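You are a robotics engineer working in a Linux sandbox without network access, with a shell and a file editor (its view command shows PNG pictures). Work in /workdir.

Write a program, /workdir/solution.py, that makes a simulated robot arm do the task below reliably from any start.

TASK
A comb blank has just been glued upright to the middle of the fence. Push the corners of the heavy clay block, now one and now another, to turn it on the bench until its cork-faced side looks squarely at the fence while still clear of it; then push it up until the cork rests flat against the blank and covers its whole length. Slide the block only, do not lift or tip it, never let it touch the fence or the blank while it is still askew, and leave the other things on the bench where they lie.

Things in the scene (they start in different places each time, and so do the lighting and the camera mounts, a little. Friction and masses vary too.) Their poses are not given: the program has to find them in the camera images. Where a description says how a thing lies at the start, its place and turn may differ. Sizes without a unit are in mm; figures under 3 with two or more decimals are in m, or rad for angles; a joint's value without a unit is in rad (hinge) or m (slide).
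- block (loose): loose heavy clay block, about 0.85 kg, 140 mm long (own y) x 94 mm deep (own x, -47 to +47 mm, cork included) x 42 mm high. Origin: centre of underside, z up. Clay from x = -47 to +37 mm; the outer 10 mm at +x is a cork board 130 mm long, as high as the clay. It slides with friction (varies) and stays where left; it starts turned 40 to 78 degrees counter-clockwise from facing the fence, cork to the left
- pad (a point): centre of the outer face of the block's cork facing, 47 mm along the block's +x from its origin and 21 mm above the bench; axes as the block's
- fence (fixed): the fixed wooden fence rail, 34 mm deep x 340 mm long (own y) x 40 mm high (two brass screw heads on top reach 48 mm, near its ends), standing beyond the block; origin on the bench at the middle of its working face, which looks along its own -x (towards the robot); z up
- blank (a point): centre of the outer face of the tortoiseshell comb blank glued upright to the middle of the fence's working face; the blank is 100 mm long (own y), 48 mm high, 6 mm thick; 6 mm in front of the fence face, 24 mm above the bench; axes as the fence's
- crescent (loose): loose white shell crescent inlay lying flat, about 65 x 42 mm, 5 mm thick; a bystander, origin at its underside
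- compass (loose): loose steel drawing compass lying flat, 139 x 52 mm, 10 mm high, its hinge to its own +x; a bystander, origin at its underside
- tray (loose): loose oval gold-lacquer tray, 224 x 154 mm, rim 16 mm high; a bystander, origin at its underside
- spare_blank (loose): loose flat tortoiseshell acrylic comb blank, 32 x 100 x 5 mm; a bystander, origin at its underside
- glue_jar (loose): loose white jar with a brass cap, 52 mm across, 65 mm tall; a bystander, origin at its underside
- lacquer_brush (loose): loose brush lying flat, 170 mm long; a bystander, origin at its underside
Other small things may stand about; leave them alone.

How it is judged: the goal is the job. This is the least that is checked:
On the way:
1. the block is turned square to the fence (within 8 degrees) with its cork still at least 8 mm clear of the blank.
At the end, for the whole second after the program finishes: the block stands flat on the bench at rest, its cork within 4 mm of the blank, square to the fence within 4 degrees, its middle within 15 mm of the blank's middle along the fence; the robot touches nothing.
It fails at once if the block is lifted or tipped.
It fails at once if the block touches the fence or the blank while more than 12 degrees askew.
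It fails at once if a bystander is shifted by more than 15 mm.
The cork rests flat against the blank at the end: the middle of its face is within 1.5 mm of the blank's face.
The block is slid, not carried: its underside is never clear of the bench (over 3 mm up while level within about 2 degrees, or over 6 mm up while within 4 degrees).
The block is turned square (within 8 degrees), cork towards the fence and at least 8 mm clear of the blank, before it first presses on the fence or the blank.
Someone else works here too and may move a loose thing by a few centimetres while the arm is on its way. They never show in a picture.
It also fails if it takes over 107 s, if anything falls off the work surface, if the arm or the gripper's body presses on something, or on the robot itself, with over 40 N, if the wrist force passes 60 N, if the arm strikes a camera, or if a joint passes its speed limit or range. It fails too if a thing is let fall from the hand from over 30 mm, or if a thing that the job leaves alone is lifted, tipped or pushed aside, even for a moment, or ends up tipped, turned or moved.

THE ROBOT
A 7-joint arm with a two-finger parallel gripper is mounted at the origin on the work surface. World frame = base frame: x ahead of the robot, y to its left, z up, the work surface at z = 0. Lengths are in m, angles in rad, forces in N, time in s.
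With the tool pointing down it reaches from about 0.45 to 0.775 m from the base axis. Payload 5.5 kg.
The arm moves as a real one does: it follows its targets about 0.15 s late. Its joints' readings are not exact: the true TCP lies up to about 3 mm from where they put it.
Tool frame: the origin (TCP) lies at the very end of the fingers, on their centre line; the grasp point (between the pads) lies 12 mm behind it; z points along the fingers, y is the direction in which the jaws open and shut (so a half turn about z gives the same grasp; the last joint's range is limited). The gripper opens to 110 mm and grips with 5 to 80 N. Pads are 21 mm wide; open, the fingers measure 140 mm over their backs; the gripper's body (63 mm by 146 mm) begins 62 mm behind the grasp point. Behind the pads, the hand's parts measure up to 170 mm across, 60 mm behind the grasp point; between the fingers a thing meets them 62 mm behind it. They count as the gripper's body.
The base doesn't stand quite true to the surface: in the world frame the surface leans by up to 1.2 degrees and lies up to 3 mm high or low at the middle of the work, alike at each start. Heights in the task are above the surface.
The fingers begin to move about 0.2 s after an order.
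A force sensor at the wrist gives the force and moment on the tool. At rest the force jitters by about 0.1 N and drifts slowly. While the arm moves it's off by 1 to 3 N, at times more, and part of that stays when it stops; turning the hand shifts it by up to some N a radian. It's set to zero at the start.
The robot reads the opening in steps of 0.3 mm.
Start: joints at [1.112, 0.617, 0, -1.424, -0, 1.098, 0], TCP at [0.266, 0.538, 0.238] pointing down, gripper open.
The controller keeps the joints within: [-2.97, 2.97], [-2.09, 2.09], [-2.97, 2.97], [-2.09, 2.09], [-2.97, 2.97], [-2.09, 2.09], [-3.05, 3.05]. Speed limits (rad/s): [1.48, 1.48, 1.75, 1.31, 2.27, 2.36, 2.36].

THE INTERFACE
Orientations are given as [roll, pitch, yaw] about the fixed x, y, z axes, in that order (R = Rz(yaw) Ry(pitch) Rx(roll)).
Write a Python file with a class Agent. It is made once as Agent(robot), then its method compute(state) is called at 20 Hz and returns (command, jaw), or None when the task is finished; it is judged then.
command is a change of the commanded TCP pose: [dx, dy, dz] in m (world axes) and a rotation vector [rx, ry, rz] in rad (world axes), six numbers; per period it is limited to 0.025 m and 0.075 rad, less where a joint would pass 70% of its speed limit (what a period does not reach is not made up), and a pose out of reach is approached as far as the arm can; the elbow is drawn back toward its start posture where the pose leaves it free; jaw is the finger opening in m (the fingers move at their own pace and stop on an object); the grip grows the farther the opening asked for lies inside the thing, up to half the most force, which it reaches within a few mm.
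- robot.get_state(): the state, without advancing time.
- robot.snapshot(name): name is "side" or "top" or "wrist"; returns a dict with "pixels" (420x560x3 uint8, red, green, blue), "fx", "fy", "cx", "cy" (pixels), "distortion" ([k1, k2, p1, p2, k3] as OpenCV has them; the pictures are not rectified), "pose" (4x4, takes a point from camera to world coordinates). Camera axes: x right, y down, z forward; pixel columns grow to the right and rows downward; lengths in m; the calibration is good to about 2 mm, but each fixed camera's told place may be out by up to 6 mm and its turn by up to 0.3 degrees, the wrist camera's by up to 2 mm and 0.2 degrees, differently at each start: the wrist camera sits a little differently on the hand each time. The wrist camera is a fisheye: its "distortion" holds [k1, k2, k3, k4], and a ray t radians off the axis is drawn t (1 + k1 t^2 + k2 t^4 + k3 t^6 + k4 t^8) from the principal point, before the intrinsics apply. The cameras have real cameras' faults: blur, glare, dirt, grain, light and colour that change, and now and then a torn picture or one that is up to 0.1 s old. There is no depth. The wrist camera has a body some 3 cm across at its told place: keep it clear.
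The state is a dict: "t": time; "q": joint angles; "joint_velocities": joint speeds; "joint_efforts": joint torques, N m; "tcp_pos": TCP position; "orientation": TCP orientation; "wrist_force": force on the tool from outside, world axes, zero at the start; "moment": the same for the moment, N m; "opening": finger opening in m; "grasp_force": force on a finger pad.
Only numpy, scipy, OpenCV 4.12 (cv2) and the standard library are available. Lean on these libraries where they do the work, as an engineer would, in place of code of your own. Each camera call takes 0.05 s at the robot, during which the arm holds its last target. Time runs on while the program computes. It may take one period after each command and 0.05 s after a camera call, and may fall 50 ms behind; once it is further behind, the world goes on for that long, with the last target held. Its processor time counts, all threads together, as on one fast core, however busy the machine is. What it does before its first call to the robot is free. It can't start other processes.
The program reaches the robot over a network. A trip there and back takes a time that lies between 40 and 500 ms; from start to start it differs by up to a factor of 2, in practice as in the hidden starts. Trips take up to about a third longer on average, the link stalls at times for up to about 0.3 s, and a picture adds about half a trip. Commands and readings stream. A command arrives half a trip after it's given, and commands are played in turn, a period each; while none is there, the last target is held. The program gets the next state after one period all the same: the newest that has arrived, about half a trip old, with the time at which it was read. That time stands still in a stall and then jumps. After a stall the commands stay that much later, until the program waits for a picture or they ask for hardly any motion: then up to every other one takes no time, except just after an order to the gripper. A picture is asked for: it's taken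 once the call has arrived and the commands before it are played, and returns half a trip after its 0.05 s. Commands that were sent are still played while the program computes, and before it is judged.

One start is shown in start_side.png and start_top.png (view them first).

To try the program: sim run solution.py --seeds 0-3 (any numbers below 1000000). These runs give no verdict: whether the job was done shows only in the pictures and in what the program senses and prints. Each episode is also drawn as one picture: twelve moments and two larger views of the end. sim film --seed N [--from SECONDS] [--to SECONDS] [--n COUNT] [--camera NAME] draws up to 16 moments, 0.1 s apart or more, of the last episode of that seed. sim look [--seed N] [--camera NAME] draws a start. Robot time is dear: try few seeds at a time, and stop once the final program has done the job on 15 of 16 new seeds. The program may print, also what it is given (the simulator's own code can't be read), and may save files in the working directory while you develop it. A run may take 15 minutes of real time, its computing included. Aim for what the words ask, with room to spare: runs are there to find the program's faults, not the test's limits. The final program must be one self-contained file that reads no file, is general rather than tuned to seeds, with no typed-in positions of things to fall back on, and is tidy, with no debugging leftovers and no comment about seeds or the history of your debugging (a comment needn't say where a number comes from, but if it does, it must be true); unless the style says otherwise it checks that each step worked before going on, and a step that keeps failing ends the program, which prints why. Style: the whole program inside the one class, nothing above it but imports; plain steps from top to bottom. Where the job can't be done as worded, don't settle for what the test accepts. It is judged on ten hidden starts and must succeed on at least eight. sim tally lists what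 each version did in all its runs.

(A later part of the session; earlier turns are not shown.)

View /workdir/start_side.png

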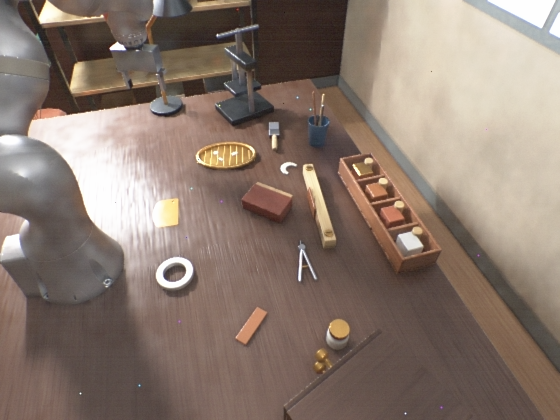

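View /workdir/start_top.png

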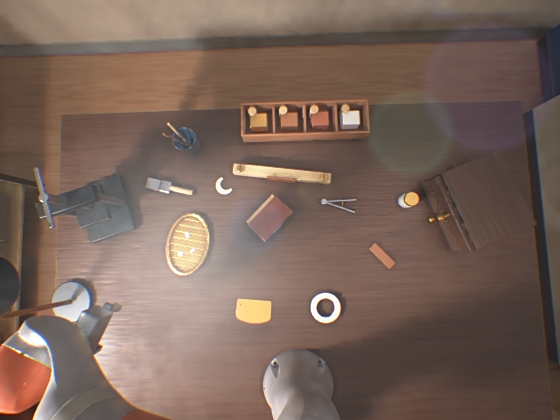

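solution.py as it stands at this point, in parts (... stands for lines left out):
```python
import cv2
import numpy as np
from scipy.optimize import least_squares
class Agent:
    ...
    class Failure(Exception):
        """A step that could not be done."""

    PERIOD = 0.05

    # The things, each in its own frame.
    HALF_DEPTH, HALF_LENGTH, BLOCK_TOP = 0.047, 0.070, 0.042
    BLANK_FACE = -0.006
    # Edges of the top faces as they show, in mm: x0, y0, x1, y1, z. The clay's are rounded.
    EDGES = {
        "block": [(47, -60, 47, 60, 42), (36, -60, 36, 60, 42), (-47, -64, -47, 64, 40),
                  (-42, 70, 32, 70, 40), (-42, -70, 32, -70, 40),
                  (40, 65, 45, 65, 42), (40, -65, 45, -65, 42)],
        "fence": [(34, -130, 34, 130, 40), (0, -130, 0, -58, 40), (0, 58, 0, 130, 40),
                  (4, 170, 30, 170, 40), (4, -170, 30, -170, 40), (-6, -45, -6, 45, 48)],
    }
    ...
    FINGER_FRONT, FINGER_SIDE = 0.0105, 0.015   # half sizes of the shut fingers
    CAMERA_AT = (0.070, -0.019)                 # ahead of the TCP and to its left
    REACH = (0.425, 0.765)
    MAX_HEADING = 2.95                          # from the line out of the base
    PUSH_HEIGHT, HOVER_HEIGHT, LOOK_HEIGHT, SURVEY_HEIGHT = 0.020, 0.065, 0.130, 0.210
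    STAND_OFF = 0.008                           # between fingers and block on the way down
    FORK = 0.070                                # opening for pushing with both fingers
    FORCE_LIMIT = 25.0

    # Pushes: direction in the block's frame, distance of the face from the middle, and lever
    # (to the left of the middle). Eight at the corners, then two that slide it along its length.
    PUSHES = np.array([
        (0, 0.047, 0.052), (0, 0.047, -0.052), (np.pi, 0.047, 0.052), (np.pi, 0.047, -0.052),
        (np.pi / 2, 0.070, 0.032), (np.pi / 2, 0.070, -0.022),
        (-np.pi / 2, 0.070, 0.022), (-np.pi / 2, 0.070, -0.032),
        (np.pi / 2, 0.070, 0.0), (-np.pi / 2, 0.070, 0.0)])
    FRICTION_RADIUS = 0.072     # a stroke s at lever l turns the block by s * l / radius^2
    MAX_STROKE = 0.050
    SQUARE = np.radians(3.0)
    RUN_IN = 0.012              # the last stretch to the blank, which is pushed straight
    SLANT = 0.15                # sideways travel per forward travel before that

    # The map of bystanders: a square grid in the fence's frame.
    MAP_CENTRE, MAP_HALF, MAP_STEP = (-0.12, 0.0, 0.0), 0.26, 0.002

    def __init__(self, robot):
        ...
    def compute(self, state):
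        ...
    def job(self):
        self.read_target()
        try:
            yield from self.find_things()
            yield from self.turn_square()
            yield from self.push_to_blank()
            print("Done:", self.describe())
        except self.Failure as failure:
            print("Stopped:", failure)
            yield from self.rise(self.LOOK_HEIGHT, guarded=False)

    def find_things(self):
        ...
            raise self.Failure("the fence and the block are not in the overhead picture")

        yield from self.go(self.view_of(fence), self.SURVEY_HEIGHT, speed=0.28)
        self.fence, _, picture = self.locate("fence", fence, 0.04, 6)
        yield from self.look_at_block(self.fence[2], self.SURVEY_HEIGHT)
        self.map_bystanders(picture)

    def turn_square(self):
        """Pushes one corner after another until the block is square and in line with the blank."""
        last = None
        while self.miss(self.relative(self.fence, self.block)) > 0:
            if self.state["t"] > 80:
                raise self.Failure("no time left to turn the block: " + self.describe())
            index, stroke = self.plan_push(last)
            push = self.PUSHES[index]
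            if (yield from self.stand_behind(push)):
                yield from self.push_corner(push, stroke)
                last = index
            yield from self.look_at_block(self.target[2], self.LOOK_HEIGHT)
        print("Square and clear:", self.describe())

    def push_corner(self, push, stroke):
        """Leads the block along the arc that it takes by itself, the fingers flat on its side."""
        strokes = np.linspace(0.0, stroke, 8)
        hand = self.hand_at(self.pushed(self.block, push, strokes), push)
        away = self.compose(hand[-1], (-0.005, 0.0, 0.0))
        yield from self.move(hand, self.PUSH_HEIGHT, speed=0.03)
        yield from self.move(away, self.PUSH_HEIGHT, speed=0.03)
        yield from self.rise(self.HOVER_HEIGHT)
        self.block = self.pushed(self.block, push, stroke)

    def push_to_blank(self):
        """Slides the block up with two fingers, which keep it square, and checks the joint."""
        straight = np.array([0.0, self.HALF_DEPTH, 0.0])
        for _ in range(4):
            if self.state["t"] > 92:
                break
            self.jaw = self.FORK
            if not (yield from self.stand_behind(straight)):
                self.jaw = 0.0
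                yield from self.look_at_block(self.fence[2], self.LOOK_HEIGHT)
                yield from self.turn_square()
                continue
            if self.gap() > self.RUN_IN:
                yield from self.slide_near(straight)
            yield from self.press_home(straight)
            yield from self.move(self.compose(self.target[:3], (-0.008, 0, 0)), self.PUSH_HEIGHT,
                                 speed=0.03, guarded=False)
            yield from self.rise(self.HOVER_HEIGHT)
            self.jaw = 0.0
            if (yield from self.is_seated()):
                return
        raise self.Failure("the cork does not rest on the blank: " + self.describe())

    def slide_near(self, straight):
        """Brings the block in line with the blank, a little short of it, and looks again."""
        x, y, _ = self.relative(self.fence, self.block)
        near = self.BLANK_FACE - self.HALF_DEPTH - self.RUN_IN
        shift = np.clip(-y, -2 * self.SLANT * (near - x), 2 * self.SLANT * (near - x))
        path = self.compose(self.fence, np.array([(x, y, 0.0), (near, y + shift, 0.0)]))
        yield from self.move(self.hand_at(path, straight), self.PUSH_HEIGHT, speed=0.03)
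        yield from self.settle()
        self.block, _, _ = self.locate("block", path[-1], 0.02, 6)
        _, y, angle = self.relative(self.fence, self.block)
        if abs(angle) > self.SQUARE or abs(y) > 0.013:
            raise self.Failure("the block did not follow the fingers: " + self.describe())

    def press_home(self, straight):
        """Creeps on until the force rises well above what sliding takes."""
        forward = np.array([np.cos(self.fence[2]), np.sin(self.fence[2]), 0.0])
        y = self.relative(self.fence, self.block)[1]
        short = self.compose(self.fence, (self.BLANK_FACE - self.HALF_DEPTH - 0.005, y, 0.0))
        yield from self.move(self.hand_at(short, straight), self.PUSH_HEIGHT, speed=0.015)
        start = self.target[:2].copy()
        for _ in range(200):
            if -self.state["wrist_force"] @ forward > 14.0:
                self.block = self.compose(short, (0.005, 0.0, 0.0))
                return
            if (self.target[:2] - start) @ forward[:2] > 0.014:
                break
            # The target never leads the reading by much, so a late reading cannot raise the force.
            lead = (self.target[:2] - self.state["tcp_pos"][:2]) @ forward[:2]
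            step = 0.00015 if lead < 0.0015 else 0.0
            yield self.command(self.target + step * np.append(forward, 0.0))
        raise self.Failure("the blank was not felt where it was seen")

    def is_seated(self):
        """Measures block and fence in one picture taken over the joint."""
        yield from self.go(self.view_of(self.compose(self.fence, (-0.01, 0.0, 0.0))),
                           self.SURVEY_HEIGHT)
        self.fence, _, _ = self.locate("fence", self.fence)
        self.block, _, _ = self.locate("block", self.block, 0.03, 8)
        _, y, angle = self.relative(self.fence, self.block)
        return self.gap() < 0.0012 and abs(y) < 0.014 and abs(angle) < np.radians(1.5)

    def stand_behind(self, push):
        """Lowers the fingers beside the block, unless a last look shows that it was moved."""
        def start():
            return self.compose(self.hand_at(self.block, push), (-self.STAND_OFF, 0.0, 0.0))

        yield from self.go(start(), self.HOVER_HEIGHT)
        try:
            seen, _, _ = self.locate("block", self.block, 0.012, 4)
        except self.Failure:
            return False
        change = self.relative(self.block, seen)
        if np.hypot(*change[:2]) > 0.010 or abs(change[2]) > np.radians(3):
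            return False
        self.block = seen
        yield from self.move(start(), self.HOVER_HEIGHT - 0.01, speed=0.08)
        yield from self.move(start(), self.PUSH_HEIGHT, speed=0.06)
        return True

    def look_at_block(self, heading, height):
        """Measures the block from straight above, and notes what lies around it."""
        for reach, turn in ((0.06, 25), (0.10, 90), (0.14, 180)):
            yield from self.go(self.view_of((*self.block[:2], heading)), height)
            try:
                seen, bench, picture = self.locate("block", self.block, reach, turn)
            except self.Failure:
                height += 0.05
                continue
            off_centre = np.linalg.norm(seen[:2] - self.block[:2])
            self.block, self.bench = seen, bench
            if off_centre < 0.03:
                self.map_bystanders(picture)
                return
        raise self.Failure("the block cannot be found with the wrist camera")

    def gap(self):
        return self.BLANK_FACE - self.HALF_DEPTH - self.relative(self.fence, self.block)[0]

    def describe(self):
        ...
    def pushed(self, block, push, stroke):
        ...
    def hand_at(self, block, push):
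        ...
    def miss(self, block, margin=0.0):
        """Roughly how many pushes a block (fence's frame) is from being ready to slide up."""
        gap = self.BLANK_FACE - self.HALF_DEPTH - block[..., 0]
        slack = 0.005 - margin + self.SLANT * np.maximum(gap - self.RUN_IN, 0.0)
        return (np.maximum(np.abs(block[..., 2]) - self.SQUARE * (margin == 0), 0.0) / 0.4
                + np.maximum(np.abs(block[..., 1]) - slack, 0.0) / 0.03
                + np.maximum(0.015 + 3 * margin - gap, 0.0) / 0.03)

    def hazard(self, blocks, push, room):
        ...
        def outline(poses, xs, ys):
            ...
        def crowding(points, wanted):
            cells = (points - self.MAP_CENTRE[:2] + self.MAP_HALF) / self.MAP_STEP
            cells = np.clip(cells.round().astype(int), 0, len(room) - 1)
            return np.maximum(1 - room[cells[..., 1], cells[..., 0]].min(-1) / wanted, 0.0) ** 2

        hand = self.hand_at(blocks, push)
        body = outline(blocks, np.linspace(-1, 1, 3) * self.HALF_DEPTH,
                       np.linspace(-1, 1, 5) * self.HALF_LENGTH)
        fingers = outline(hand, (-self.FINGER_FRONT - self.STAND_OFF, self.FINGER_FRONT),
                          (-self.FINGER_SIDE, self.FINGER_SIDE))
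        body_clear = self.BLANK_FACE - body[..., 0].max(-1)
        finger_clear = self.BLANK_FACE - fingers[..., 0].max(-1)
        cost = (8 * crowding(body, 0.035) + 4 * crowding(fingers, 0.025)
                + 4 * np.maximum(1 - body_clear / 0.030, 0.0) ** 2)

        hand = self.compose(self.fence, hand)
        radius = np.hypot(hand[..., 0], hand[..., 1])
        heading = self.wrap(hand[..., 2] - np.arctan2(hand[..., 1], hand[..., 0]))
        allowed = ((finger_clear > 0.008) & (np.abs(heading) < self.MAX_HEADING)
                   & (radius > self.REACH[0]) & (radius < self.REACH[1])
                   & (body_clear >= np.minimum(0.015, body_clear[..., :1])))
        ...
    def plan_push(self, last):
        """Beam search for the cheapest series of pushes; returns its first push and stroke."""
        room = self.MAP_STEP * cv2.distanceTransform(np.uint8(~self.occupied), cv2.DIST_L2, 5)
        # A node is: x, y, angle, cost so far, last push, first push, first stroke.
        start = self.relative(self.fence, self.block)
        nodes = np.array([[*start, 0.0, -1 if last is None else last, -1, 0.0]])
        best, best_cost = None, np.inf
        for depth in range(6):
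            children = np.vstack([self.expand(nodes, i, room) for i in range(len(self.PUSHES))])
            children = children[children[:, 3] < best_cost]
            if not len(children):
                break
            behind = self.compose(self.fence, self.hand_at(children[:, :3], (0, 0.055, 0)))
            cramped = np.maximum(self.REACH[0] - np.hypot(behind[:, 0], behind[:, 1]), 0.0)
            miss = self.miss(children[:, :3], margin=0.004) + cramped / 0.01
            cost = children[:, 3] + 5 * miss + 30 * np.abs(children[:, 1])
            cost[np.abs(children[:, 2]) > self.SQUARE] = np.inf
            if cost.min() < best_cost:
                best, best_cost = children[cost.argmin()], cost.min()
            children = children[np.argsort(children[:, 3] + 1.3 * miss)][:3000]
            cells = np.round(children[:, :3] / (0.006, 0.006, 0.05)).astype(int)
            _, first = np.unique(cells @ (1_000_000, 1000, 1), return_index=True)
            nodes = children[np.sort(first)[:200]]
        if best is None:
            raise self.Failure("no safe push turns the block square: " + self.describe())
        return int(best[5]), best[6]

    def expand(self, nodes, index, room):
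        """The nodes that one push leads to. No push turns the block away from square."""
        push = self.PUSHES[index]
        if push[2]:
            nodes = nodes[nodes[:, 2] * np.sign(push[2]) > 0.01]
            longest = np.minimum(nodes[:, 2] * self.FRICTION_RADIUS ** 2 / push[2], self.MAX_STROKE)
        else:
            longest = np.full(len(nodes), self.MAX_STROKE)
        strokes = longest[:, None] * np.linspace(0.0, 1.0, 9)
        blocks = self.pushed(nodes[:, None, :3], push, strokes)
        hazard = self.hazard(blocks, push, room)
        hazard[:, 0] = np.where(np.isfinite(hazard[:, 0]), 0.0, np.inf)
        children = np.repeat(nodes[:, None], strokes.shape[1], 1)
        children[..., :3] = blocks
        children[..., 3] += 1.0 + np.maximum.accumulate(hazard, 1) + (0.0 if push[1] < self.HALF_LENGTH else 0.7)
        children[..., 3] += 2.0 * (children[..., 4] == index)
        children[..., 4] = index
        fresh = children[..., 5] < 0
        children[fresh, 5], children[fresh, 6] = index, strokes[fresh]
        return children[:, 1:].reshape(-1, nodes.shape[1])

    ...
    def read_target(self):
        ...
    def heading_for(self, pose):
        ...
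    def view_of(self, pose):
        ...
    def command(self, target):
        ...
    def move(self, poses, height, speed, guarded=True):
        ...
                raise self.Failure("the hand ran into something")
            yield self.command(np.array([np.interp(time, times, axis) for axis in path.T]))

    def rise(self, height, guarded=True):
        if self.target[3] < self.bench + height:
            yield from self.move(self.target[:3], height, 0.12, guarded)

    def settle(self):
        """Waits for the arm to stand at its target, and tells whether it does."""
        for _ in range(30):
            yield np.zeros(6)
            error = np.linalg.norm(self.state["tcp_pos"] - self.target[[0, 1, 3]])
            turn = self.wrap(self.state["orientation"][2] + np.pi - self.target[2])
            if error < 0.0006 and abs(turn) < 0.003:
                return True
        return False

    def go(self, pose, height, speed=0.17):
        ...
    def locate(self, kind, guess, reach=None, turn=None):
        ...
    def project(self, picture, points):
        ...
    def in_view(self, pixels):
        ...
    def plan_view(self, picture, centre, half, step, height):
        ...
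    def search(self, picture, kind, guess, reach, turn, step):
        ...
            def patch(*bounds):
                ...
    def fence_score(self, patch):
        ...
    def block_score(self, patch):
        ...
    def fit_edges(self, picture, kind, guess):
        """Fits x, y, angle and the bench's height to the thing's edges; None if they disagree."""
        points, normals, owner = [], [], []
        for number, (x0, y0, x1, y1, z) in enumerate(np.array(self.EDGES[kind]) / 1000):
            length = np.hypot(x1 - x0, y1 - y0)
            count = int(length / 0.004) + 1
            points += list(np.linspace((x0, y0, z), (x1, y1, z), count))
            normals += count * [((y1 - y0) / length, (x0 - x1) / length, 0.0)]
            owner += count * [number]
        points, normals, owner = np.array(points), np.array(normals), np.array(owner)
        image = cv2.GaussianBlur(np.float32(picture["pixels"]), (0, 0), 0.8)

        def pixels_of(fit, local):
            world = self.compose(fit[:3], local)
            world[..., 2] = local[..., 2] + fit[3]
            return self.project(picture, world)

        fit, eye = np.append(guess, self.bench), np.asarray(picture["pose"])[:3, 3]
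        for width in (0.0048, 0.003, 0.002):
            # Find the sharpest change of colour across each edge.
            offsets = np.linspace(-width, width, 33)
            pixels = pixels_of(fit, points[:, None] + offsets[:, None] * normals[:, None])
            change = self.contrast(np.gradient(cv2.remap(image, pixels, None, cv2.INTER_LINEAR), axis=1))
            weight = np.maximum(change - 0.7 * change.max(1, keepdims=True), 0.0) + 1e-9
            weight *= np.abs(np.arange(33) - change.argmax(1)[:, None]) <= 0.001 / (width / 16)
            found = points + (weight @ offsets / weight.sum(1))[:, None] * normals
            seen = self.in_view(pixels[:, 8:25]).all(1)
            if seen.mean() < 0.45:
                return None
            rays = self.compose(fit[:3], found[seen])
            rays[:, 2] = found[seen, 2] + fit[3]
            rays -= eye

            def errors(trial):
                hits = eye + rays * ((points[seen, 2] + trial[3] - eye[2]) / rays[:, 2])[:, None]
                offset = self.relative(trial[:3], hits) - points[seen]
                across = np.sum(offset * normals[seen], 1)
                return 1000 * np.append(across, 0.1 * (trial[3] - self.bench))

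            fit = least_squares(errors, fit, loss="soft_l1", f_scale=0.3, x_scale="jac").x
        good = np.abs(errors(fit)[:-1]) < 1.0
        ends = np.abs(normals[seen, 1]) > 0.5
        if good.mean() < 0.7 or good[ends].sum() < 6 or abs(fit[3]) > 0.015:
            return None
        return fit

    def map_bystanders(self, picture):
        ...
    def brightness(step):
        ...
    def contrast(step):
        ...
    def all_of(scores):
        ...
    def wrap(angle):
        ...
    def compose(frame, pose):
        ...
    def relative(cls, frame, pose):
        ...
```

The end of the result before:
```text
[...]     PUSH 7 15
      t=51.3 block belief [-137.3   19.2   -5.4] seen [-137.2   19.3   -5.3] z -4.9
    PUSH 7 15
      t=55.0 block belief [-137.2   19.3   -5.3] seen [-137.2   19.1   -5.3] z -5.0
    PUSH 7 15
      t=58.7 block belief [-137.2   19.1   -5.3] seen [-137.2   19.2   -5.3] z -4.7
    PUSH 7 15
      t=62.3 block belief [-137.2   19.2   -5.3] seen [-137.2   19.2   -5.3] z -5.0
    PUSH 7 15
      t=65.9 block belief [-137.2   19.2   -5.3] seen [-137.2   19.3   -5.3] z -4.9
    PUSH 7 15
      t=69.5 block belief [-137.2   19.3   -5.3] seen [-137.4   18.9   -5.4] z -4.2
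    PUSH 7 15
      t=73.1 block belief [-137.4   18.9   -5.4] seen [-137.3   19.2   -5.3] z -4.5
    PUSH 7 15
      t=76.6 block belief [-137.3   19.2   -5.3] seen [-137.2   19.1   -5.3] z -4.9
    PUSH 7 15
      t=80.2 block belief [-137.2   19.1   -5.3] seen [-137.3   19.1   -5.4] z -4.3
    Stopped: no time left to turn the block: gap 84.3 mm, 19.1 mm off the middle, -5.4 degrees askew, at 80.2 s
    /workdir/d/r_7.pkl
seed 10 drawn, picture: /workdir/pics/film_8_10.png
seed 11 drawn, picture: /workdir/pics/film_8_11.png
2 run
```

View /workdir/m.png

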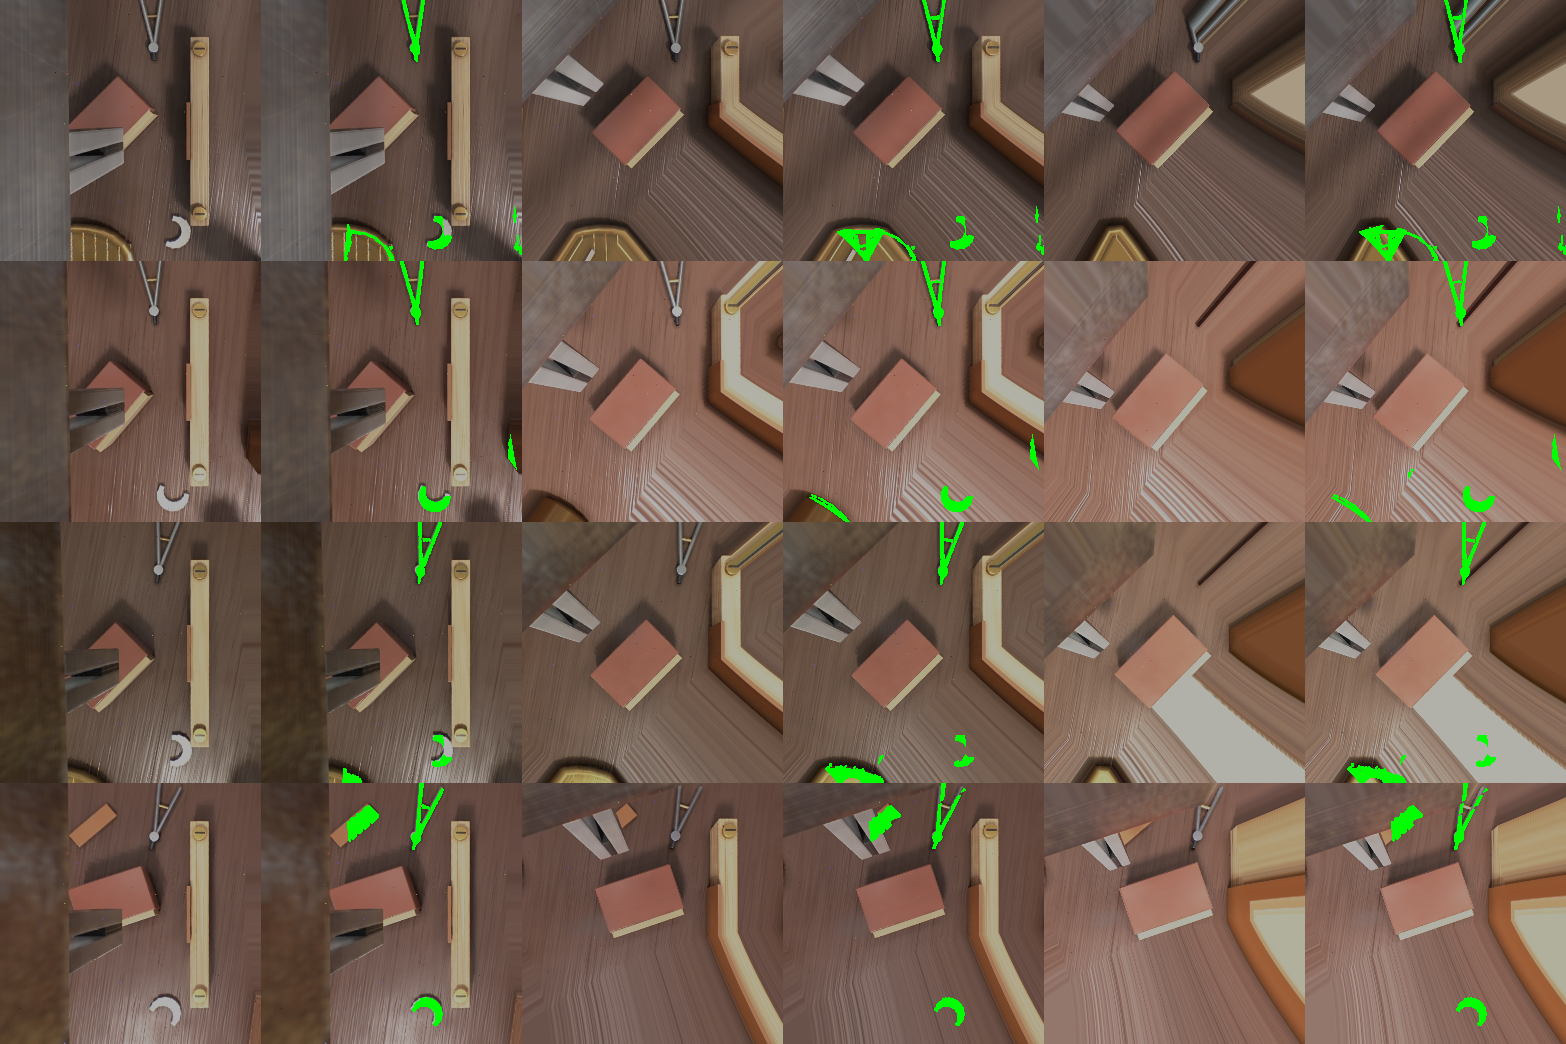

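```bash
cd /workdir; python3 -c "
import pickle,numpy as np
np.set_printoptions(precision=2,suppress=True)
f,l,m=pickle.load(open('d/r_6.pkl','rb'))
for st,t in l:
    if 43.5<st['t']<50: print(round(st['t'],2),(st['tcp_pos']*1e3),((t[[0,1,3]]-st['tcp_pos'])*1e3),st['wrist_force'])
" | awk 'NR%2==0'
```

View /workdir/pics/film_8_10.png

```text
43.59 [532.39 -73.4   50.59] [ -0.03  -0.05 -21.99] [0.19 0.28 0.86]
43.68 [532.42 -73.45  47.34] [ -0.06   0.   -24.57] [ 0.58 -0.06  0.52]
43.75 [532.42 -73.46  44.07] [ -0.06   0.01 -25.38] [ 0.7  -0.12  0.62]
43.87 [532.39 -73.45  37.57] [ -0.03   0.01 -20.63] [0.51 0.41 0.15]
43.99 [532.38 -73.45  30.34] [  0.87   0.02 -13.4 ] [ 0.28  0.4  -0.28]
44.08 [532.37 -73.45  25.11] [ 2.96  0.07 -8.17] [ 0.34  0.3  -0.66]
44.16 [532.33 -73.44  21.51] [ 5.97  0.14 -4.57] [ 0.44  0.39 -0.45]
44.29 [532.37 -73.44  17.86] [ 8.9   0.21 -0.93] [ 0.05  0.17 -0.07]
44.4 [533.22 -73.43  17.13] [11.03  0.27 -0.19] [-0.06 -0.08 -0.07]
44.47 [534.36 -73.4   17.01] [12.85  0.33 -0.07] [ 0.13 -0.17  0.03]
44.59 [537.53 -73.33  16.95] [12.65  0.32 -0.01] [0.75 0.4  0.08]
44.67 [539.92 -73.27  16.94] [13.23  0.34 -0.01] [-2.09  0.61  1.25]
44.77 [542.44 -73.16  16.9 ] [13.69  0.3   0.04] [-1.53  0.33  1.45]
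44.84 [544.64 -73.13  16.89] [14.45  0.35  0.05] [-1.19  0.01  0.49]
44.92 [547.05 -73.08  16.87] [15.01  0.37  0.06] [-1.11  0.18 -0.47]
45.09 [551.82 -72.95  16.85] [13.21  0.32  0.09] [-1.    0.46 -1.65]
45.17 [554.28 -72.89  16.84] [13.72  0.33  0.1 ] [-1.42  0.52 -1.56]
45.24 [556.26 -72.84  16.84] [14.72  0.36  0.1 ] [-1.46  0.04 -1.53]
45.38 [560.46 -72.73  16.83] [13.48  0.33  0.1 ] [-1.33  0.   -1.62]
45.47 [562.94 -72.67  16.83] [13.08  0.32  0.11] [-0.97  0.26 -1.22]
45.52 [564.67 -72.63  16.83] [12.24  0.3   0.1 ] [-1.11  0.32 -1.2 ]
45.67 [568.88 -72.53  16.83] [8.04 0.19 0.11] [-1.13  0.43 -0.96]
45.79 [572.54 -72.43  16.83] [4.38 0.1  0.11] [-1.18  0.72 -1.51]
45.89 [574.87 -72.38  16.83] [2.04 0.04 0.1 ] [-1.13  0.32 -1.48]
45.92 [575.42 -72.36  16.83] [1.49 0.03 0.1 ] [-0.91  0.5  -1.6 ]
46.04 [576.43 -72.33  16.83] [ 0.62 -0.04  0.11] [-1.1   0.29 -1.54]
46.52 [576.69 -72.32  16.83] [ 1.04 -0.24  0.11] [-1.16  0.17 -1.58]
46.61 [576.69 -72.32  16.83] [ 2.27 -0.59  0.11] [-1.15  0.24 -1.54]
46.73 [576.72 -72.33  16.83] [ 3.6  -0.97  0.11] [-1.27  0.28 -1.42]
46.78 [576.83 -72.37  16.83] [ 4.85 -1.32  0.11] [-1.24  0.4  -1.54]
46.9 [577.5  -72.55  16.83] [ 5.4  -1.48  0.11] [-1.21  0.48 -1.56]
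47.03 [578.78 -72.88  16.83] [ 4.8  -1.35  0.11] [-0.9   0.53 -1.68]
47.09 [579.51 -73.09  16.83] [ 4.2  -1.18  0.11] [-1.09  0.62 -1.52]
47.22 [581.17 -73.56  16.83] [ 2.55 -0.71  0.11] [-1.    0.95 -1.59]
47.33 [582.52 -73.94  16.83] [ 1.35 -0.35  0.11] [-1.12  0.64 -1.64]
47.43 [583.19 -74.13  16.83] [ 0.97 -0.19  0.11] [-0.93  0.74 -1.52]
47.53 [583.42 -74.2   16.83] [ 1.04 -0.17  0.11] [-1.12  0.79 -1.67]
47.6 [583.47 -74.21  16.83] [ 1.29 -0.19  0.11] [-1.13  0.88 -1.58]
47.73 [583.67 -74.25  16.83] [ 1.39 -0.2   0.11] [-1.33  0.62 -1.54]
47.83 [583.91 -74.29  16.83] [ 1.44 -0.2   0.11] [-1.2   0.75 -1.69]
47.94 [584.25 -74.33  16.83] [ 1.4  -0.19  0.11] [-1.22  0.54 -1.55]
48.03 [584.52 -74.37  16.83] [ 1.43 -0.2   0.11] [-1.39  0.57 -1.6 ]
48.03 [584.52 -74.37  16.83] [ 1.57 -0.22  0.11] [-1.39  0.57 -1.6 ]
48.23 [585.09 -74.45  16.83] [ 1.3  -0.18  0.11] [-1.13  0.57 -1.66]
48.33 [585.34 -74.48  16.83] [ 1.35 -0.18  0.11] [-1.1   0.6  -1.56]
48.42 [585.51 -74.5   16.83] [ 1.48 -0.2   0.11] [-1.27  0.69 -1.59]
48.47 [585.61 -74.52  16.83] [ 1.53 -0.21  0.11] [-1.2   0.78 -1.53]
48.63 [586.08 -74.58  16.83] [ 1.35 -0.19  0.11] [-1.23  0.53 -1.53]
48.73 [586.38 -74.62  16.82] [ 1.35 -0.19  0.11] [-1.13  0.56 -1.82]
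48.83 [586.65 -74.66  16.82] [ 1.38 -0.19  0.11] [-1.17  0.46 -1.68]
48.89 [586.85 -74.68  16.82] [ 1.48 -0.2   0.11] [-1.22  0.46 -1.57]
49.03 [587.25 -74.74  16.82] [ 1.37 -0.19  0.11] [-1.03  0.53 -1.64]
49.11 [587.46 -74.76  16.83] [ 1.46 -0.2   0.11] [-1.25  0.5  -1.58]
49.23 [587.76 -74.81  16.82] [ 1.45 -0.2   0.11] [-1.05  0.5  -1.82]
49.33 [588.04 -74.84  16.83] [ 1.47 -0.2   0.11] [-1.17  0.46 -1.51]
49.43 [588.36 -74.89  16.82] [ 1.45 -0.2   0.11] [-1.12  0.57 -1.6 ]
49.51 [588.45 -74.89  16.8 ] [ 1.51 -0.21  0.13] [-3.83  1.08  0.66]
49.62 [588.53 -74.89  16.79] [ 1.58 -0.23  0.15] [-7.67  1.67  4.27]
49.7 [588.57 -74.89  16.79] [ 1.54 -0.24  0.15] [-10.45   2.17   6.84]
49.83 [588.64 -74.89  16.79] [ 1.2  -0.2   0.15] [-15.12   2.94  11.79]
49.93 [588.68 -74.89  16.79] [-0.15 -0.02  0.15] [-17.68   3.46  14.23]
```

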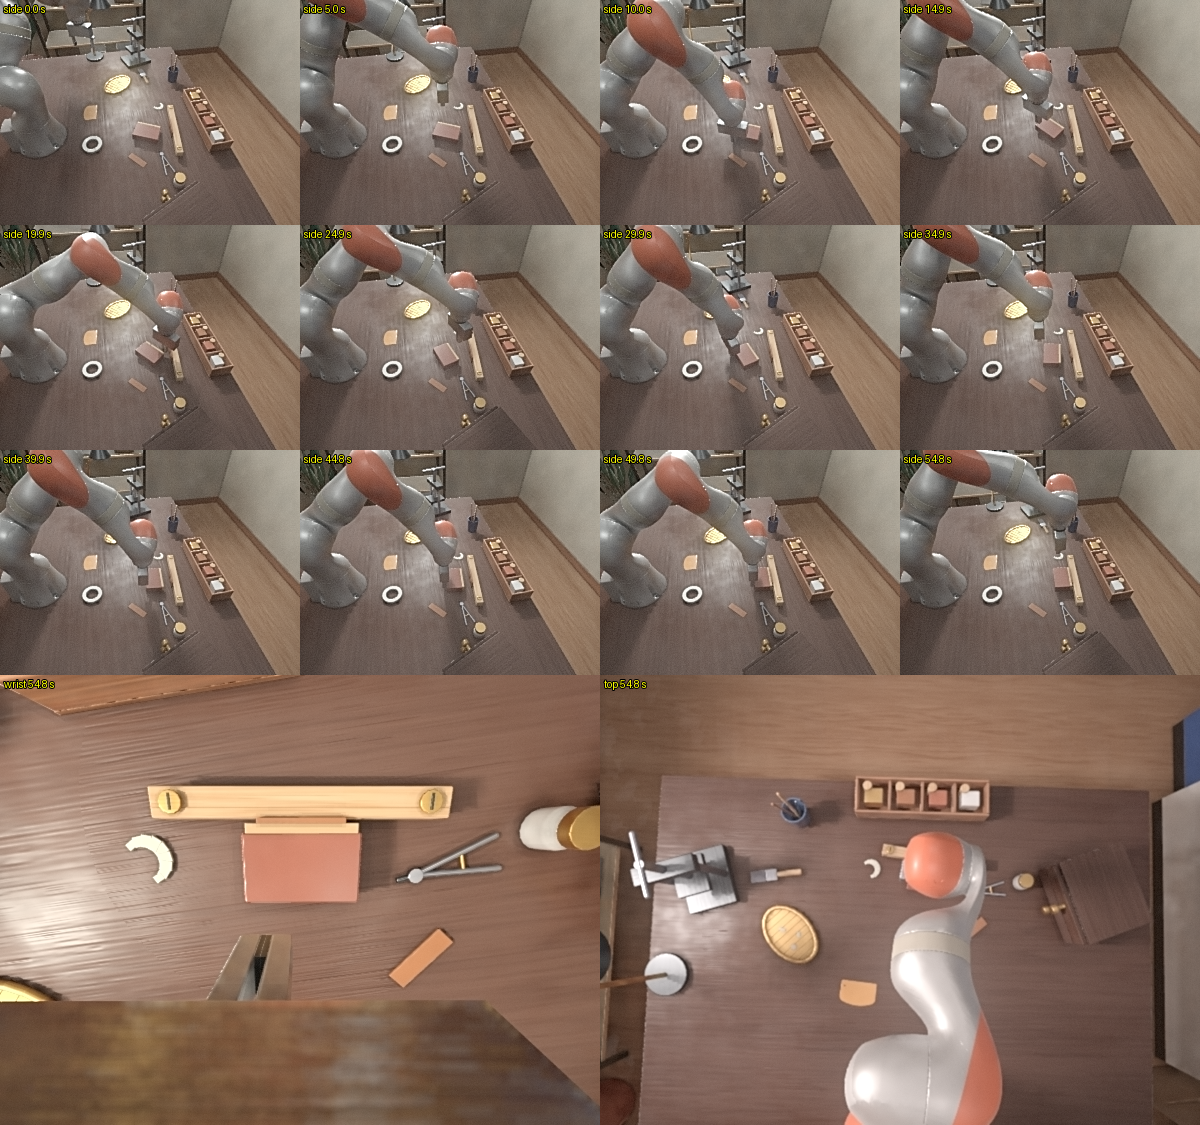

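```bash
cd /workdir; python3 - <<'E'
s=open('solution.py').read()
def rep(a,b):
    global s
    assert a in s,a
    s=s.replace(a,b)
def between(a,b,new):
    global s
    i=s.index(a); j=s.index(b,i); s=s[:i]+new+s[j:]
rep("FRICTION_RADIUS = 0.072","FRICTION_RADIUS = 0.060")
rep("MAX_STROKE = 0.050","MAX_STROKE = 0.038")
rep("RUN_IN = 0.012","RUN_IN = 0.015")
rep("    FORCE_LIMIT = 25.0\n","    SEATING_FORCE, FORCE_LIMIT = 9.0, 25.0\n")
rep("            yield from self.rise(self.LOOK_HEIGHT, guarded=False)\n","            yield from self.withdraw()\n")
between("    def turn_square","    def push_corner",'''    def turn_square(self):
        """Pushes one corner after another until the block is square and in line with the blank."""
        last, setbacks = None, 0
        while self.miss(self.relative(self.fence, self.block)) > 0:
            if self.state["t"] > 82:
                raise self.Failure("no time left to turn the block: " + self.describe())
            if setbacks > 3:
                raise self.Failure("the block is never where it was when the fingers come to it")
            index, stroke = self.plan_push(last)
            if (yield from self.stand_behind(self.PUSHES[index])):
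                yield from self.push_corner(self.PUSHES[index], stroke)
                last, setbacks = index, 0
            else:
                setbacks += 1
            yield from self.look_at_block(self.target[2], self.LOOK_HEIGHT)
        print("Square and clear:", self.describe())

''')
between("    def push_corner","    def is_seated",'''    def push_corner(self, push, stroke):
        """Leads the block along the arc that it takes by itself, the fingers flat on its side."""
        path = self.pushed(self.block, push, np.linspace(0.0, stroke, 8))
        yield from self.move(self.hand_at(path, push), self.PUSH_HEIGHT, speed=0.03)
        yield from self.withdraw()
        self.block = path[-1]

    def push_to_blank(self):
        """Slides the block up with two fingers, which keep it square, and checks the joint."""
        for _ in range(4):
            if self.state["t"] > 92:
                break
            self.jaw = self.FORK
            in_line = yield from self.stand_behind(self.STRAIGHT)
            if in_line and self.gap() > self.RUN_IN:
                in_line = yield from self.slide_near()
            if in_line:
                yield from self.press_home()
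            yield from self.withdraw()
            self.jaw = 0.0
            if not in_line:
                yield from self.look_at_block(self.fence[2], self.LOOK_HEIGHT)
                yield from self.turn_square()
            elif (yield from self.is_seated()):
                return
        raise self.Failure("the cork does not rest on the blank: " + self.describe())

    def slide_near(self):
        """Brings the block to just short of the blank; tells whether it is in line with it."""
        x, y, _ = self.relative(self.fence, self.block)
        near = self.SEATED - self.RUN_IN
        most = 2 * self.SLANT * (near - x)
        path = self.compose(self.fence, [(x, y, 0.0), (near, y - np.clip(y, -most, most), 0.0)])
        yield from self.move(self.hand_at(path, self.STRAIGHT), self.PUSH_HEIGHT, speed=0.03)
        yield from self.settle()
        self.block = path[-1]
        if not self.confirm_block():
            return False
        _, y, angle = self.relative(self.fence, self.block)
        return abs(y) < 0.008 and abs(angle) < self.SQUARE

    def press_home(self):
        """Creeps on until the force rises well above what sliding takes."""
        forward = np.array([np.cos(self.fence[2]), np.sin(self.fence[2])])
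        y = self.relative(self.fence, self.block)[1]
        self.block = self.compose(self.fence, (self.SEATED, y, 0.0))
        seated = self.hand_at(self.block, self.STRAIGHT)
        yield from self.move(self.compose(seated, (-0.005, 0.0, 0.0)), self.PUSH_HEIGHT, speed=0.015)
        deadline = self.state["t"] + 10
        while -self.state["wrist_force"][:2] @ forward < self.SEATING_FORCE:
            if (self.target[:2] - seated[:2]) @ forward > 0.008 or self.state["t"] > deadline:
                raise self.Failure("the blank was not felt where it was seen")
            # The target never leads the reading by much, so a late reading cannot raise the force.
            lead = (self.target[:2] - self.state["tcp_pos"][:2]) @ forward
            step = 0.00012 if lead < 0.0009 else 0.0
            yield self.command(self.target + np.append(step * forward, (0.0, 0.0)))

''')
between("        yield from self.go(start(), self.HOVER_HEIGHT)","    def look_at_block",'''        yield from self.go(start(), self.HOVER_HEIGHT)
        if not self.confirm_block():
            return False
        yield from self.move(start(), self.HOVER_HEIGHT - 0.01, speed=0.08)
        yield from self.move(start(), self.PUSH_HEIGHT, speed=0.06)
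        return True

    def withdraw(self):
        """Backs away from the block before rising, so that the fingers cannot drag it up."""
        back = self.compose(self.target[:3], (-0.005, 0.0, 0.0))
        height = self.target[3] - self.bench
        yield from self.move(back, height, speed=0.03, guarded=False)
        yield from self.move(back, max(height, self.HOVER_HEIGHT), speed=0.12, guarded=False)

    def confirm_block(self):
        """Refines the block's pose from close by; False if it is not about where expected."""
        try:
            self.block, _, _ = self.locate("block", self.block)
        except self.Failure:
            return False
        return True

''')
between("    def rise(","    def settle",'')
rep("    BLANK_FACE = -0.006\n","    BLANK_FACE = -0.006\n    SEATED = BLANK_FACE - HALF_DEPTH    # the block's x in the fence's frame at the end\n")
rep("    FRICTION_RADIUS =","    STRAIGHT = (0.0, HALF_DEPTH, 0.0)\n    FRICTION_RADIUS =")
rep("return self.BLANK_FACE - self.HALF_DEPTH - self.rel","return self.SEATED - self.rel")
rep("gap = self.BLANK_FACE - self.HALF_DEPTH - block","gap = self.SEATED - block")
rep("0.015 + 3 * margin - gap","0.011 + 4 * margin - gap")
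rep("np.minimum(0.015, body_clear[..., :1])","np.minimum(0.015, 0.8 * body_clear[..., :1])")
rep('''            if error < 0.0006 and abs(turn) < 0.003:''','''            if error < 0.0006 and abs(turn) < 0.003 and abs(self.state["opening"] - self.jaw) < 0.004:''')
rep("Waits for the arm to stand at its target, and tells whether it does.","Waits for arm and fingers to stand at their targets, and tells whether they do.")
rep("for width in (0.0048, 0.003, 0.002):","for width in (0.005, 0.005, 0.003, 0.002):")
rep("        points, normals, owner = [], [], []\n        for number, (x0, y0, x1, y1, z) in enumerate(np.array(self.EDGES[kind]) / 1000):","        points, normals = [], []\n        for x0, y0, x1, y1, z in np.array(self.EDGES[kind]) / 1000:")
rep("            owner += count * [number]\n","")
rep("points, normals, owner = np.array(points), np.array(normals), np.array(owner)","points, normals = np.array(points), np.array(normals)")
open('solution.py','w').write(s)
E
cat >> devtail.py <<'E'
    def press_home(s):
        n=len(s.log); yield from super().press_home()
        fw=np.array([np.cos(s.fence[2]),np.sin(s.fence[2]),0]); F=[-l[0]['wrist_force']@fw for l in s.log[n:]]
        print('  slide force',np.median(F).round(1),'contact at',round(s.rel(np.r_[s.state['tcp_pos'][:2],0])[0]+63.5,1),'dur',len(F)*.05)
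E
cat solution.py devtail.py > dev.py; sim run dev.py --seeds 11-14
```

```text
seed 11: ran (44.82 s, 0.09 s of it while the program computed)
  peaks (forces smoothed over 0.04 s; joint_speed as a share of its limit): {'wrist_N': 12.87, 'joint_speed': 0.51}
  printed:
      t=5.2 block belief [-156.9   24.5   46.4] seen [-150.5   27.7   44.9] z -4.1
    PUSH 0 38
      t=7.3 block belief [-150.5   27.7   44.9] seen [-149.4   26.    44.8] z -1.0
      t=13.9 block belief [-116.6   44.2   13.4] seen [-118.    43.3   12.3] z -2.3
    PUSH 6 35
      t=16.3 block belief [-118.    43.3   12.3] seen [-117.8   44.8   12.2] z -1.9
      t=22.1 block belief [-114.1    9.9   -0.1] seen [-114.9   12.1    0. ] z -4.5
    PUSH 9 14
      t=23.7 block belief [-114.9   12.1    0. ] seen [-114.6   11.7   -0.2] z -3.6
      t=28.3 block belief [-114.6   -2.5   -0.2] seen [-115.3   -0.4   -0.1] z -3.9
    Square and clear: gap 62.3 mm, -0.4 mm off the middle, -0.1 degrees askew, at 28.3 s
      t=30.5 block belief [-115.3   -0.4   -0.1] seen [-115.7   -2.4   -0.2] z -3.7
      t=34.5 block belief [-68.   0.   0.] seen [-68.4  -0.1  -0. ] z -2.9
      slide force 2.2 contact at -46.6 dur 5.1000000000000005
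      t=42.7 fence belief  seen [-0.3 -0.2 -0. ] z -4.5
      t=42.7 block belief [-52.7   0.1   0. ] seen [-53.   -0.1   0.3] z -5.1
    Done: gap -0.0 mm, -0.1 mm off the middle, 0.3 degrees askew, at 42.7 s
    /workdir/d/r_10.pkl
seed 12: ran (41.81 s, 0.09 s of it while the program computed)
  peaks (forces smoothed over 0.04 s; joint_speed as a share of its limit): {'wrist_N': 12.57, 'joint_speed': 0.52}
  printed:
      t=4.8 block belief [-147.7  -12.9   44.1] seen [-143.7  -16.1   44.5] z -2.8
    PUSH 0 19
      t=6.5 block belief [-143.7  -16.1   44.5] seen [-143.8  -16.6   44.6] z -1.1
      t=11.8 block belief [-128.6   -5.3   28.8] seen [-128.2   -3.7   27.6] z -1.5
    PUSH 2 4
      t=15.2 block belief [-128.2   -3.7   27.6] seen [-130.6   -6.1   27.6] z 0.9
      t=19.4 block belief [-134.3   -7.9   24.1] seen [-134.3   -6.9   24.1] z -1.4
    PUSH 0 29
      t=22.7 block belief [-134.3   -6.9   24.1] seen [-132.3   -6.6   23.8] z -0.0
      t=28.5 block belief [-104.1   -0.6   -0.2] seen [-103.3   -1.    -1.6] z -2.0
    Square and clear: gap 50.3 mm, -1.0 mm off the middle, -1.6 degrees askew, at 28.5 s
      t=30.1 block belief [-103.3   -1.    -1.6] seen [-103.6   -1.3   -1.7] z -0.6
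      t=33.7 block belief [-68.   0.   0.] seen [-66.4  -0.   -0.1] z 0.4
      slide force 1.9 contact at -49.1 dur 3.4000000000000004
      t=39.9 fence belief  seen [-0.  -0.2  0. ] z -2.7
      t=39.9 block belief [-53.    0.2  -0. ] seen [-53.    1.2   0. ] z -2.6
    Done: gap 0.0 mm, 1.2 mm off the middle, 0.0 degrees askew, at 39.9 s
    /workdir/d/r_9.pkl
seed 13: ran (35.4 s, 0.1 s of it while the program computed)
  peaks (forces smoothed over 0.04 s; joint_speed as a share of its limit): {'wrist_N': 13.46, 'joint_speed': 0.46}
  printed:
      t=5.1 block belief [-151.    33.7   41.1] seen [-152.4   28.2   40.3] z -1.8
    PUSH 6 38
      t=7.1 block belief [-152.4   28.2   40.3] seen [-153.4   27.6   40.5] z -0.6
      t=12.7 block belief [-132.3   -3.9   27.2] seen [-132.6   -3.1   27.2] z -3.5
    PUSH 0 33
      t=15.1 block belief [-132.6   -3.1   27.2] seen [-130.7   -4.3   27. ] z -0.5
      t=21.5 block belief [-99.1   3.3  -0.2] seen [-99.    2.2  -1.3] z -1.4
    Square and clear: gap 46.0 mm, 2.2 mm off the middle, -1.3 degrees askew, at 21.5 s
      t=23.1 block belief [-99.    2.2  -1.3] seen [-98.9   2.4  -1.2] z -2.6
      t=26.7 block belief [-68.  -0.   0.] seen [-67.2   0.5  -0.1] z -0.9
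      slide force 0.9 contact at -48.6 dur 3.75
      t=33.4 fence belief  seen [-0.3 -0.2 -0.1] z -3.5
      t=33.4 block belief [-52.7   0.7   0.1] seen [-53.    1.7   0.2] z -4.7
    Done: gap -0.0 mm, 1.7 mm off the middle, 0.2 degrees askew, at 33.4 s
    /workdir/d/r_8.pkl
seed 14: ran (49.27 s, 0.15 s of it while the program computed)
  peaks (forces smoothed over 0.04 s; joint_speed as a share of its limit): {'wrist_N': 13.34, 'joint_speed': 0.54}
  printed:
      t=4.9 block belief [-138.5    9.    65.3] seen [-135.     3.2   66.8] z -4.0
    PUSH 2 14
      t=7.4 block belief [-135.     3.2   66.8] seen [-136.3    3.6   66.6] z -2.6
      t=12.3 block belief [-143.2   -8.8   54.8] seen [-142.3   -7.1   54.8] z -4.4
    PUSH 0 28
      t=15.6 block belief [-142.3   -7.1   54.8] seen [-142.    -8.8   54.7] z -3.4
      t=21.6 block belief [-121.2   10.4   31.1] seen [-121.8   11.2   30.4] z -3.4
    PUSH 2 37
      t=25.1 block belief [-121.8   11.2   30.4] seen [-122.3   12.4   30.2] z -2.5
      t=31.5 block belief [-157.3    2.9   -0.1] seen [-155.4    3.7   -0.7] z -3.1
    Square and clear: gap 102.4 mm, 3.7 mm off the middle, -0.7 degrees askew, at 31.5 s
      t=35.3 block belief [-155.4    3.7   -0.7] seen [-156.5    2.9   -0.9] z -2.5
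      t=40.6 block belief [-68.  -0.   0.] seen [-68.   -0.   -0.1] z -1.8
      slide force 2.0 contact at -47.9 dur 3.8000000000000003
      t=47.5 fence belief  seen [-0.2  0.2 -0. ] z -4.3
      t=47.5 block belief [-52.8  -0.2   0. ] seen [-53.    0.4   0. ] z -3.4
    Done: gap -0.0 mm, 0.4 mm off the middle, 0.0 degrees askew, at 47.5 s
    /workdir/d/r_11.pkl
seed 11 drawn, picture: /workdir/pics/film_12_11.png
seed 12 drawn, picture: /workdir/pics/film_12_12.png
seed 13 drawn, picture: /workdir/pics/film_12_13.png
seed 14 drawn, picture: /workdir/pics/film_12_14.png
4 run
```

```bash
cd /workdir; python3 - <<'E'
s=open('solution.py').read()
a='''        children[..., 3] += 1.0 + np.maximum.accumulate(hazard, 1) + (0.0 if push[1] < self.HALF_LENGTH else 0.7)
        children[..., 3] += 2.0 * (children[..., 4] == index)
'''
b='''        # Favoured: few pushes, even strokes, the long sides, and another corner each time.
        children[..., 3] += (1.0 + 0.8 * (strokes / self.MAX_STROKE) ** 2
                             + 0.7 * (push[1] > self.HALF_DEPTH) + 2.0 * (children[..., 4] == index)
                             + np.maximum.accumulate(hazard, 1))
'''
assert a in s
s=s.replace(a,b).replace("children[:, 3] + 1.3 * miss","children[:, 3] + 1.6 * miss").replace("5 * miss + 30","8 * miss + 30")
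open('solution.py','w').write(s)
E
cat > mc.py <<'E'
import numpy as np,cv2,sys,collections
from solution import Agent
np.set_printoptions(precision=1,suppress=True)
rng=np.random.default_rng(0); N=collections.Counter(); CL=[];OC=[]
for k in range(250):
    a=Agent(None); a.state={'t':0}
    a.fence=np.array([rng.uniform(.655,.74),rng.uniform(-.11,.11),rng.uniform(-.21,.21)])
    b=np.array([rng.uniform(-.155,-.124),rng.uniform(-.035,.035),np.radians(rng.uniform(40,78))])
    if k%2:
        d=rng.uniform(0,6.28); b+=[.035*np.cos(d),.035*np.sin(d),rng.uniform(-.2,.2)]
    P=np.array([(x,y,0) for x in np.linspace(-.047,.047,9) for y in np.linspace(-.07,.07,13)])
    if a.compose(b,P)[:,0].max()>-.014: continue
    occ=np.zeros(a.occupied.shape,np.uint8); px=lambda p:tuple(int(v) for v in (np.array(p)-a.MAP_CENTRE[:2]+a.MAP_HALF)/a.MAP_STEP)
    c=np.array([rng.uniform(-.11,-.05),rng.uniform(-.17,-.11)]); cv2.line(occ,px(c),px(c+[0,-.13]),1,8)
    cv2.circle(occ,px([rng.uniform(-.1,-.04),rng.uniform(.15,.2)]),14,1,-1)
    a.occupied=occ>0; room=2*cv2.distanceTransform(1-occ,cv2.DIST_L2,5)
    oc=lambda b:min(room[px(p[:2])[::-1]] for p in np.clip(a.compose(b,P),[-.37,-.25,-9],[.1,.25,9]))
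    o0=oc(b)
    if o0<10: continue
    a.block=a.compose(a.fence,b); last=None; seq=[]; cl=1; om=o0
    try:
        while a.miss(a.relative(a.fence,a.block))>0:
            if len(seq)>7: raise a.Failure('many')
            last,s=a.plan_push(last); seq.append((last,round(s*1e3)))
            for t in np.linspace(0,s,5):
                r=a.relative(a.fence,a.pushed(a.block,a.PUSHES[last],t)); cl=min(cl,-.006-a.compose(r,P)[:,0].max()); om=min(om,oc(r))
            a.block=a.pushed(a.block,a.PUSHES[last],s)+rng.normal(0,1,3)*[.0013,.0013,.015]
        N[len(seq)]+=1
        r=np.hypot(*a.compose(a.block,(-.0655,0,0))[:2])
        if cl<.012 or om<12 or len(seq)>5 or r<.42 or len({i for i,_ in seq})<2: print(k,b*[1e3,1e3,57.3],seq,round(cl*1e3),o0,om,r)
    except a.Failure as e: N['fail']+=1; print('FAIL',k,a.fence*[1e3,1e3,57.3],b*[1e3,1e3,57.3],seq,e)
print(N)
E
python3 mc.py; python3 -c "
import pickle,numpy as np
for i in range(8,12):
    f,l,m=pickle.load(open(f'd/r_{i}.pkl','rb')); print(np.abs([s['q'] for s,t in l]).max(0).round(2))"
```

```text
FAIL 9 [739.6 -40.5  -7.6] [-93.9  12.7  75.1] [] no safe push turns the block square: gap 40.9 mm, 12.7 mm off the middle, 75.1 degrees askew, at 0.0 s
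23 [-99.    7.4  51.4] [(4, 24), (2, 33), (0, 17), (9, 14)] 9 39.181396 39.181396 0.5046141501646068
31 [-101.9  -25.5   58.2] [(4, 38), (2, 14), (0, 34)] 12 39.544193 39.544193 0.5347691094786479
67 [-134.9  -62.6   63.3] [(0, 28), (2, 14), (4, 38), (0, 6)] 30 11.2 11.2 0.5334562717238474
FAIL 87 [732.2  16.9 -11. ] [-96.1 -16.   78.5] [] no safe push turns the block square: gap 43.1 mm, -16.0 mm off the middle, 78.5 degrees askew, at 0.0 s
111 [-101.8    8.8   62.2] [(4, 19), (2, 38), (0, 26)] 12 54.33179 34.375195 0.5090966921864802
121 [-99.   30.9  43.9] [(8, 24), (2, 28), (6, 33), (0, 8)] 11 50.39999 49.19379 0.5018008070756501
125 [-100.1   26.4   61.7] [(4, 38), (2, 38), (6, 30)] 10 95.06978 80.76898 0.4528001216420328
FAIL 189 [683.6 -55.1  11.2] [-100.2  -21.2   71.9] [] no safe push turns the block square: gap 47.2 mm, -21.2 mm off the middle, 71.9 degrees askew, at 0.0 s
193 [-98.7  -5.3  40.2] [(8, 28), (2, 33), (0, 17)] 12 38.787598 38.787598 0.4851780291579701
197 [-101.    13.9   49.4] [(8, 24), (2, 38), (0, 22)] 11 49.15039 49.15039 0.46742087675710137
FAIL 227 [733.5 -21.1  -3.3] [-97.3 -39.5  86.6] [] no safe push turns the block square: gap 44.3 mm, -39.5 mm off the middle, 86.6 degrees askew, at 0.0 s
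FAIL 229 [692.9 -97.6  11.5] [-97.3  -5.2  81.5] [] no safe push turns the block square: gap 44.3 mm, -5.2 mm off the middle, 81.5 degrees askew, at 0.0 s
245 [-100.1   39.5   46. ] [(4, 24), (2, 24), (6, 38), (2, 5)] 11 46.39379 35.150394 0.4833173204669072
Counter({3: 116, 2: 82, 4: 37, 'fail': 5, 5: 2})
[1.11 0.98 0.25 1.77 0.29 1.16 1.37]
[1.11 1.   0.48 1.98 0.51 1.1  2.86]
[1.11 0.96 0.32 2.   0.34 1.1  1.98]
[1.11 1.09 0.44 1.84 0.5  1.11 2.88]
```

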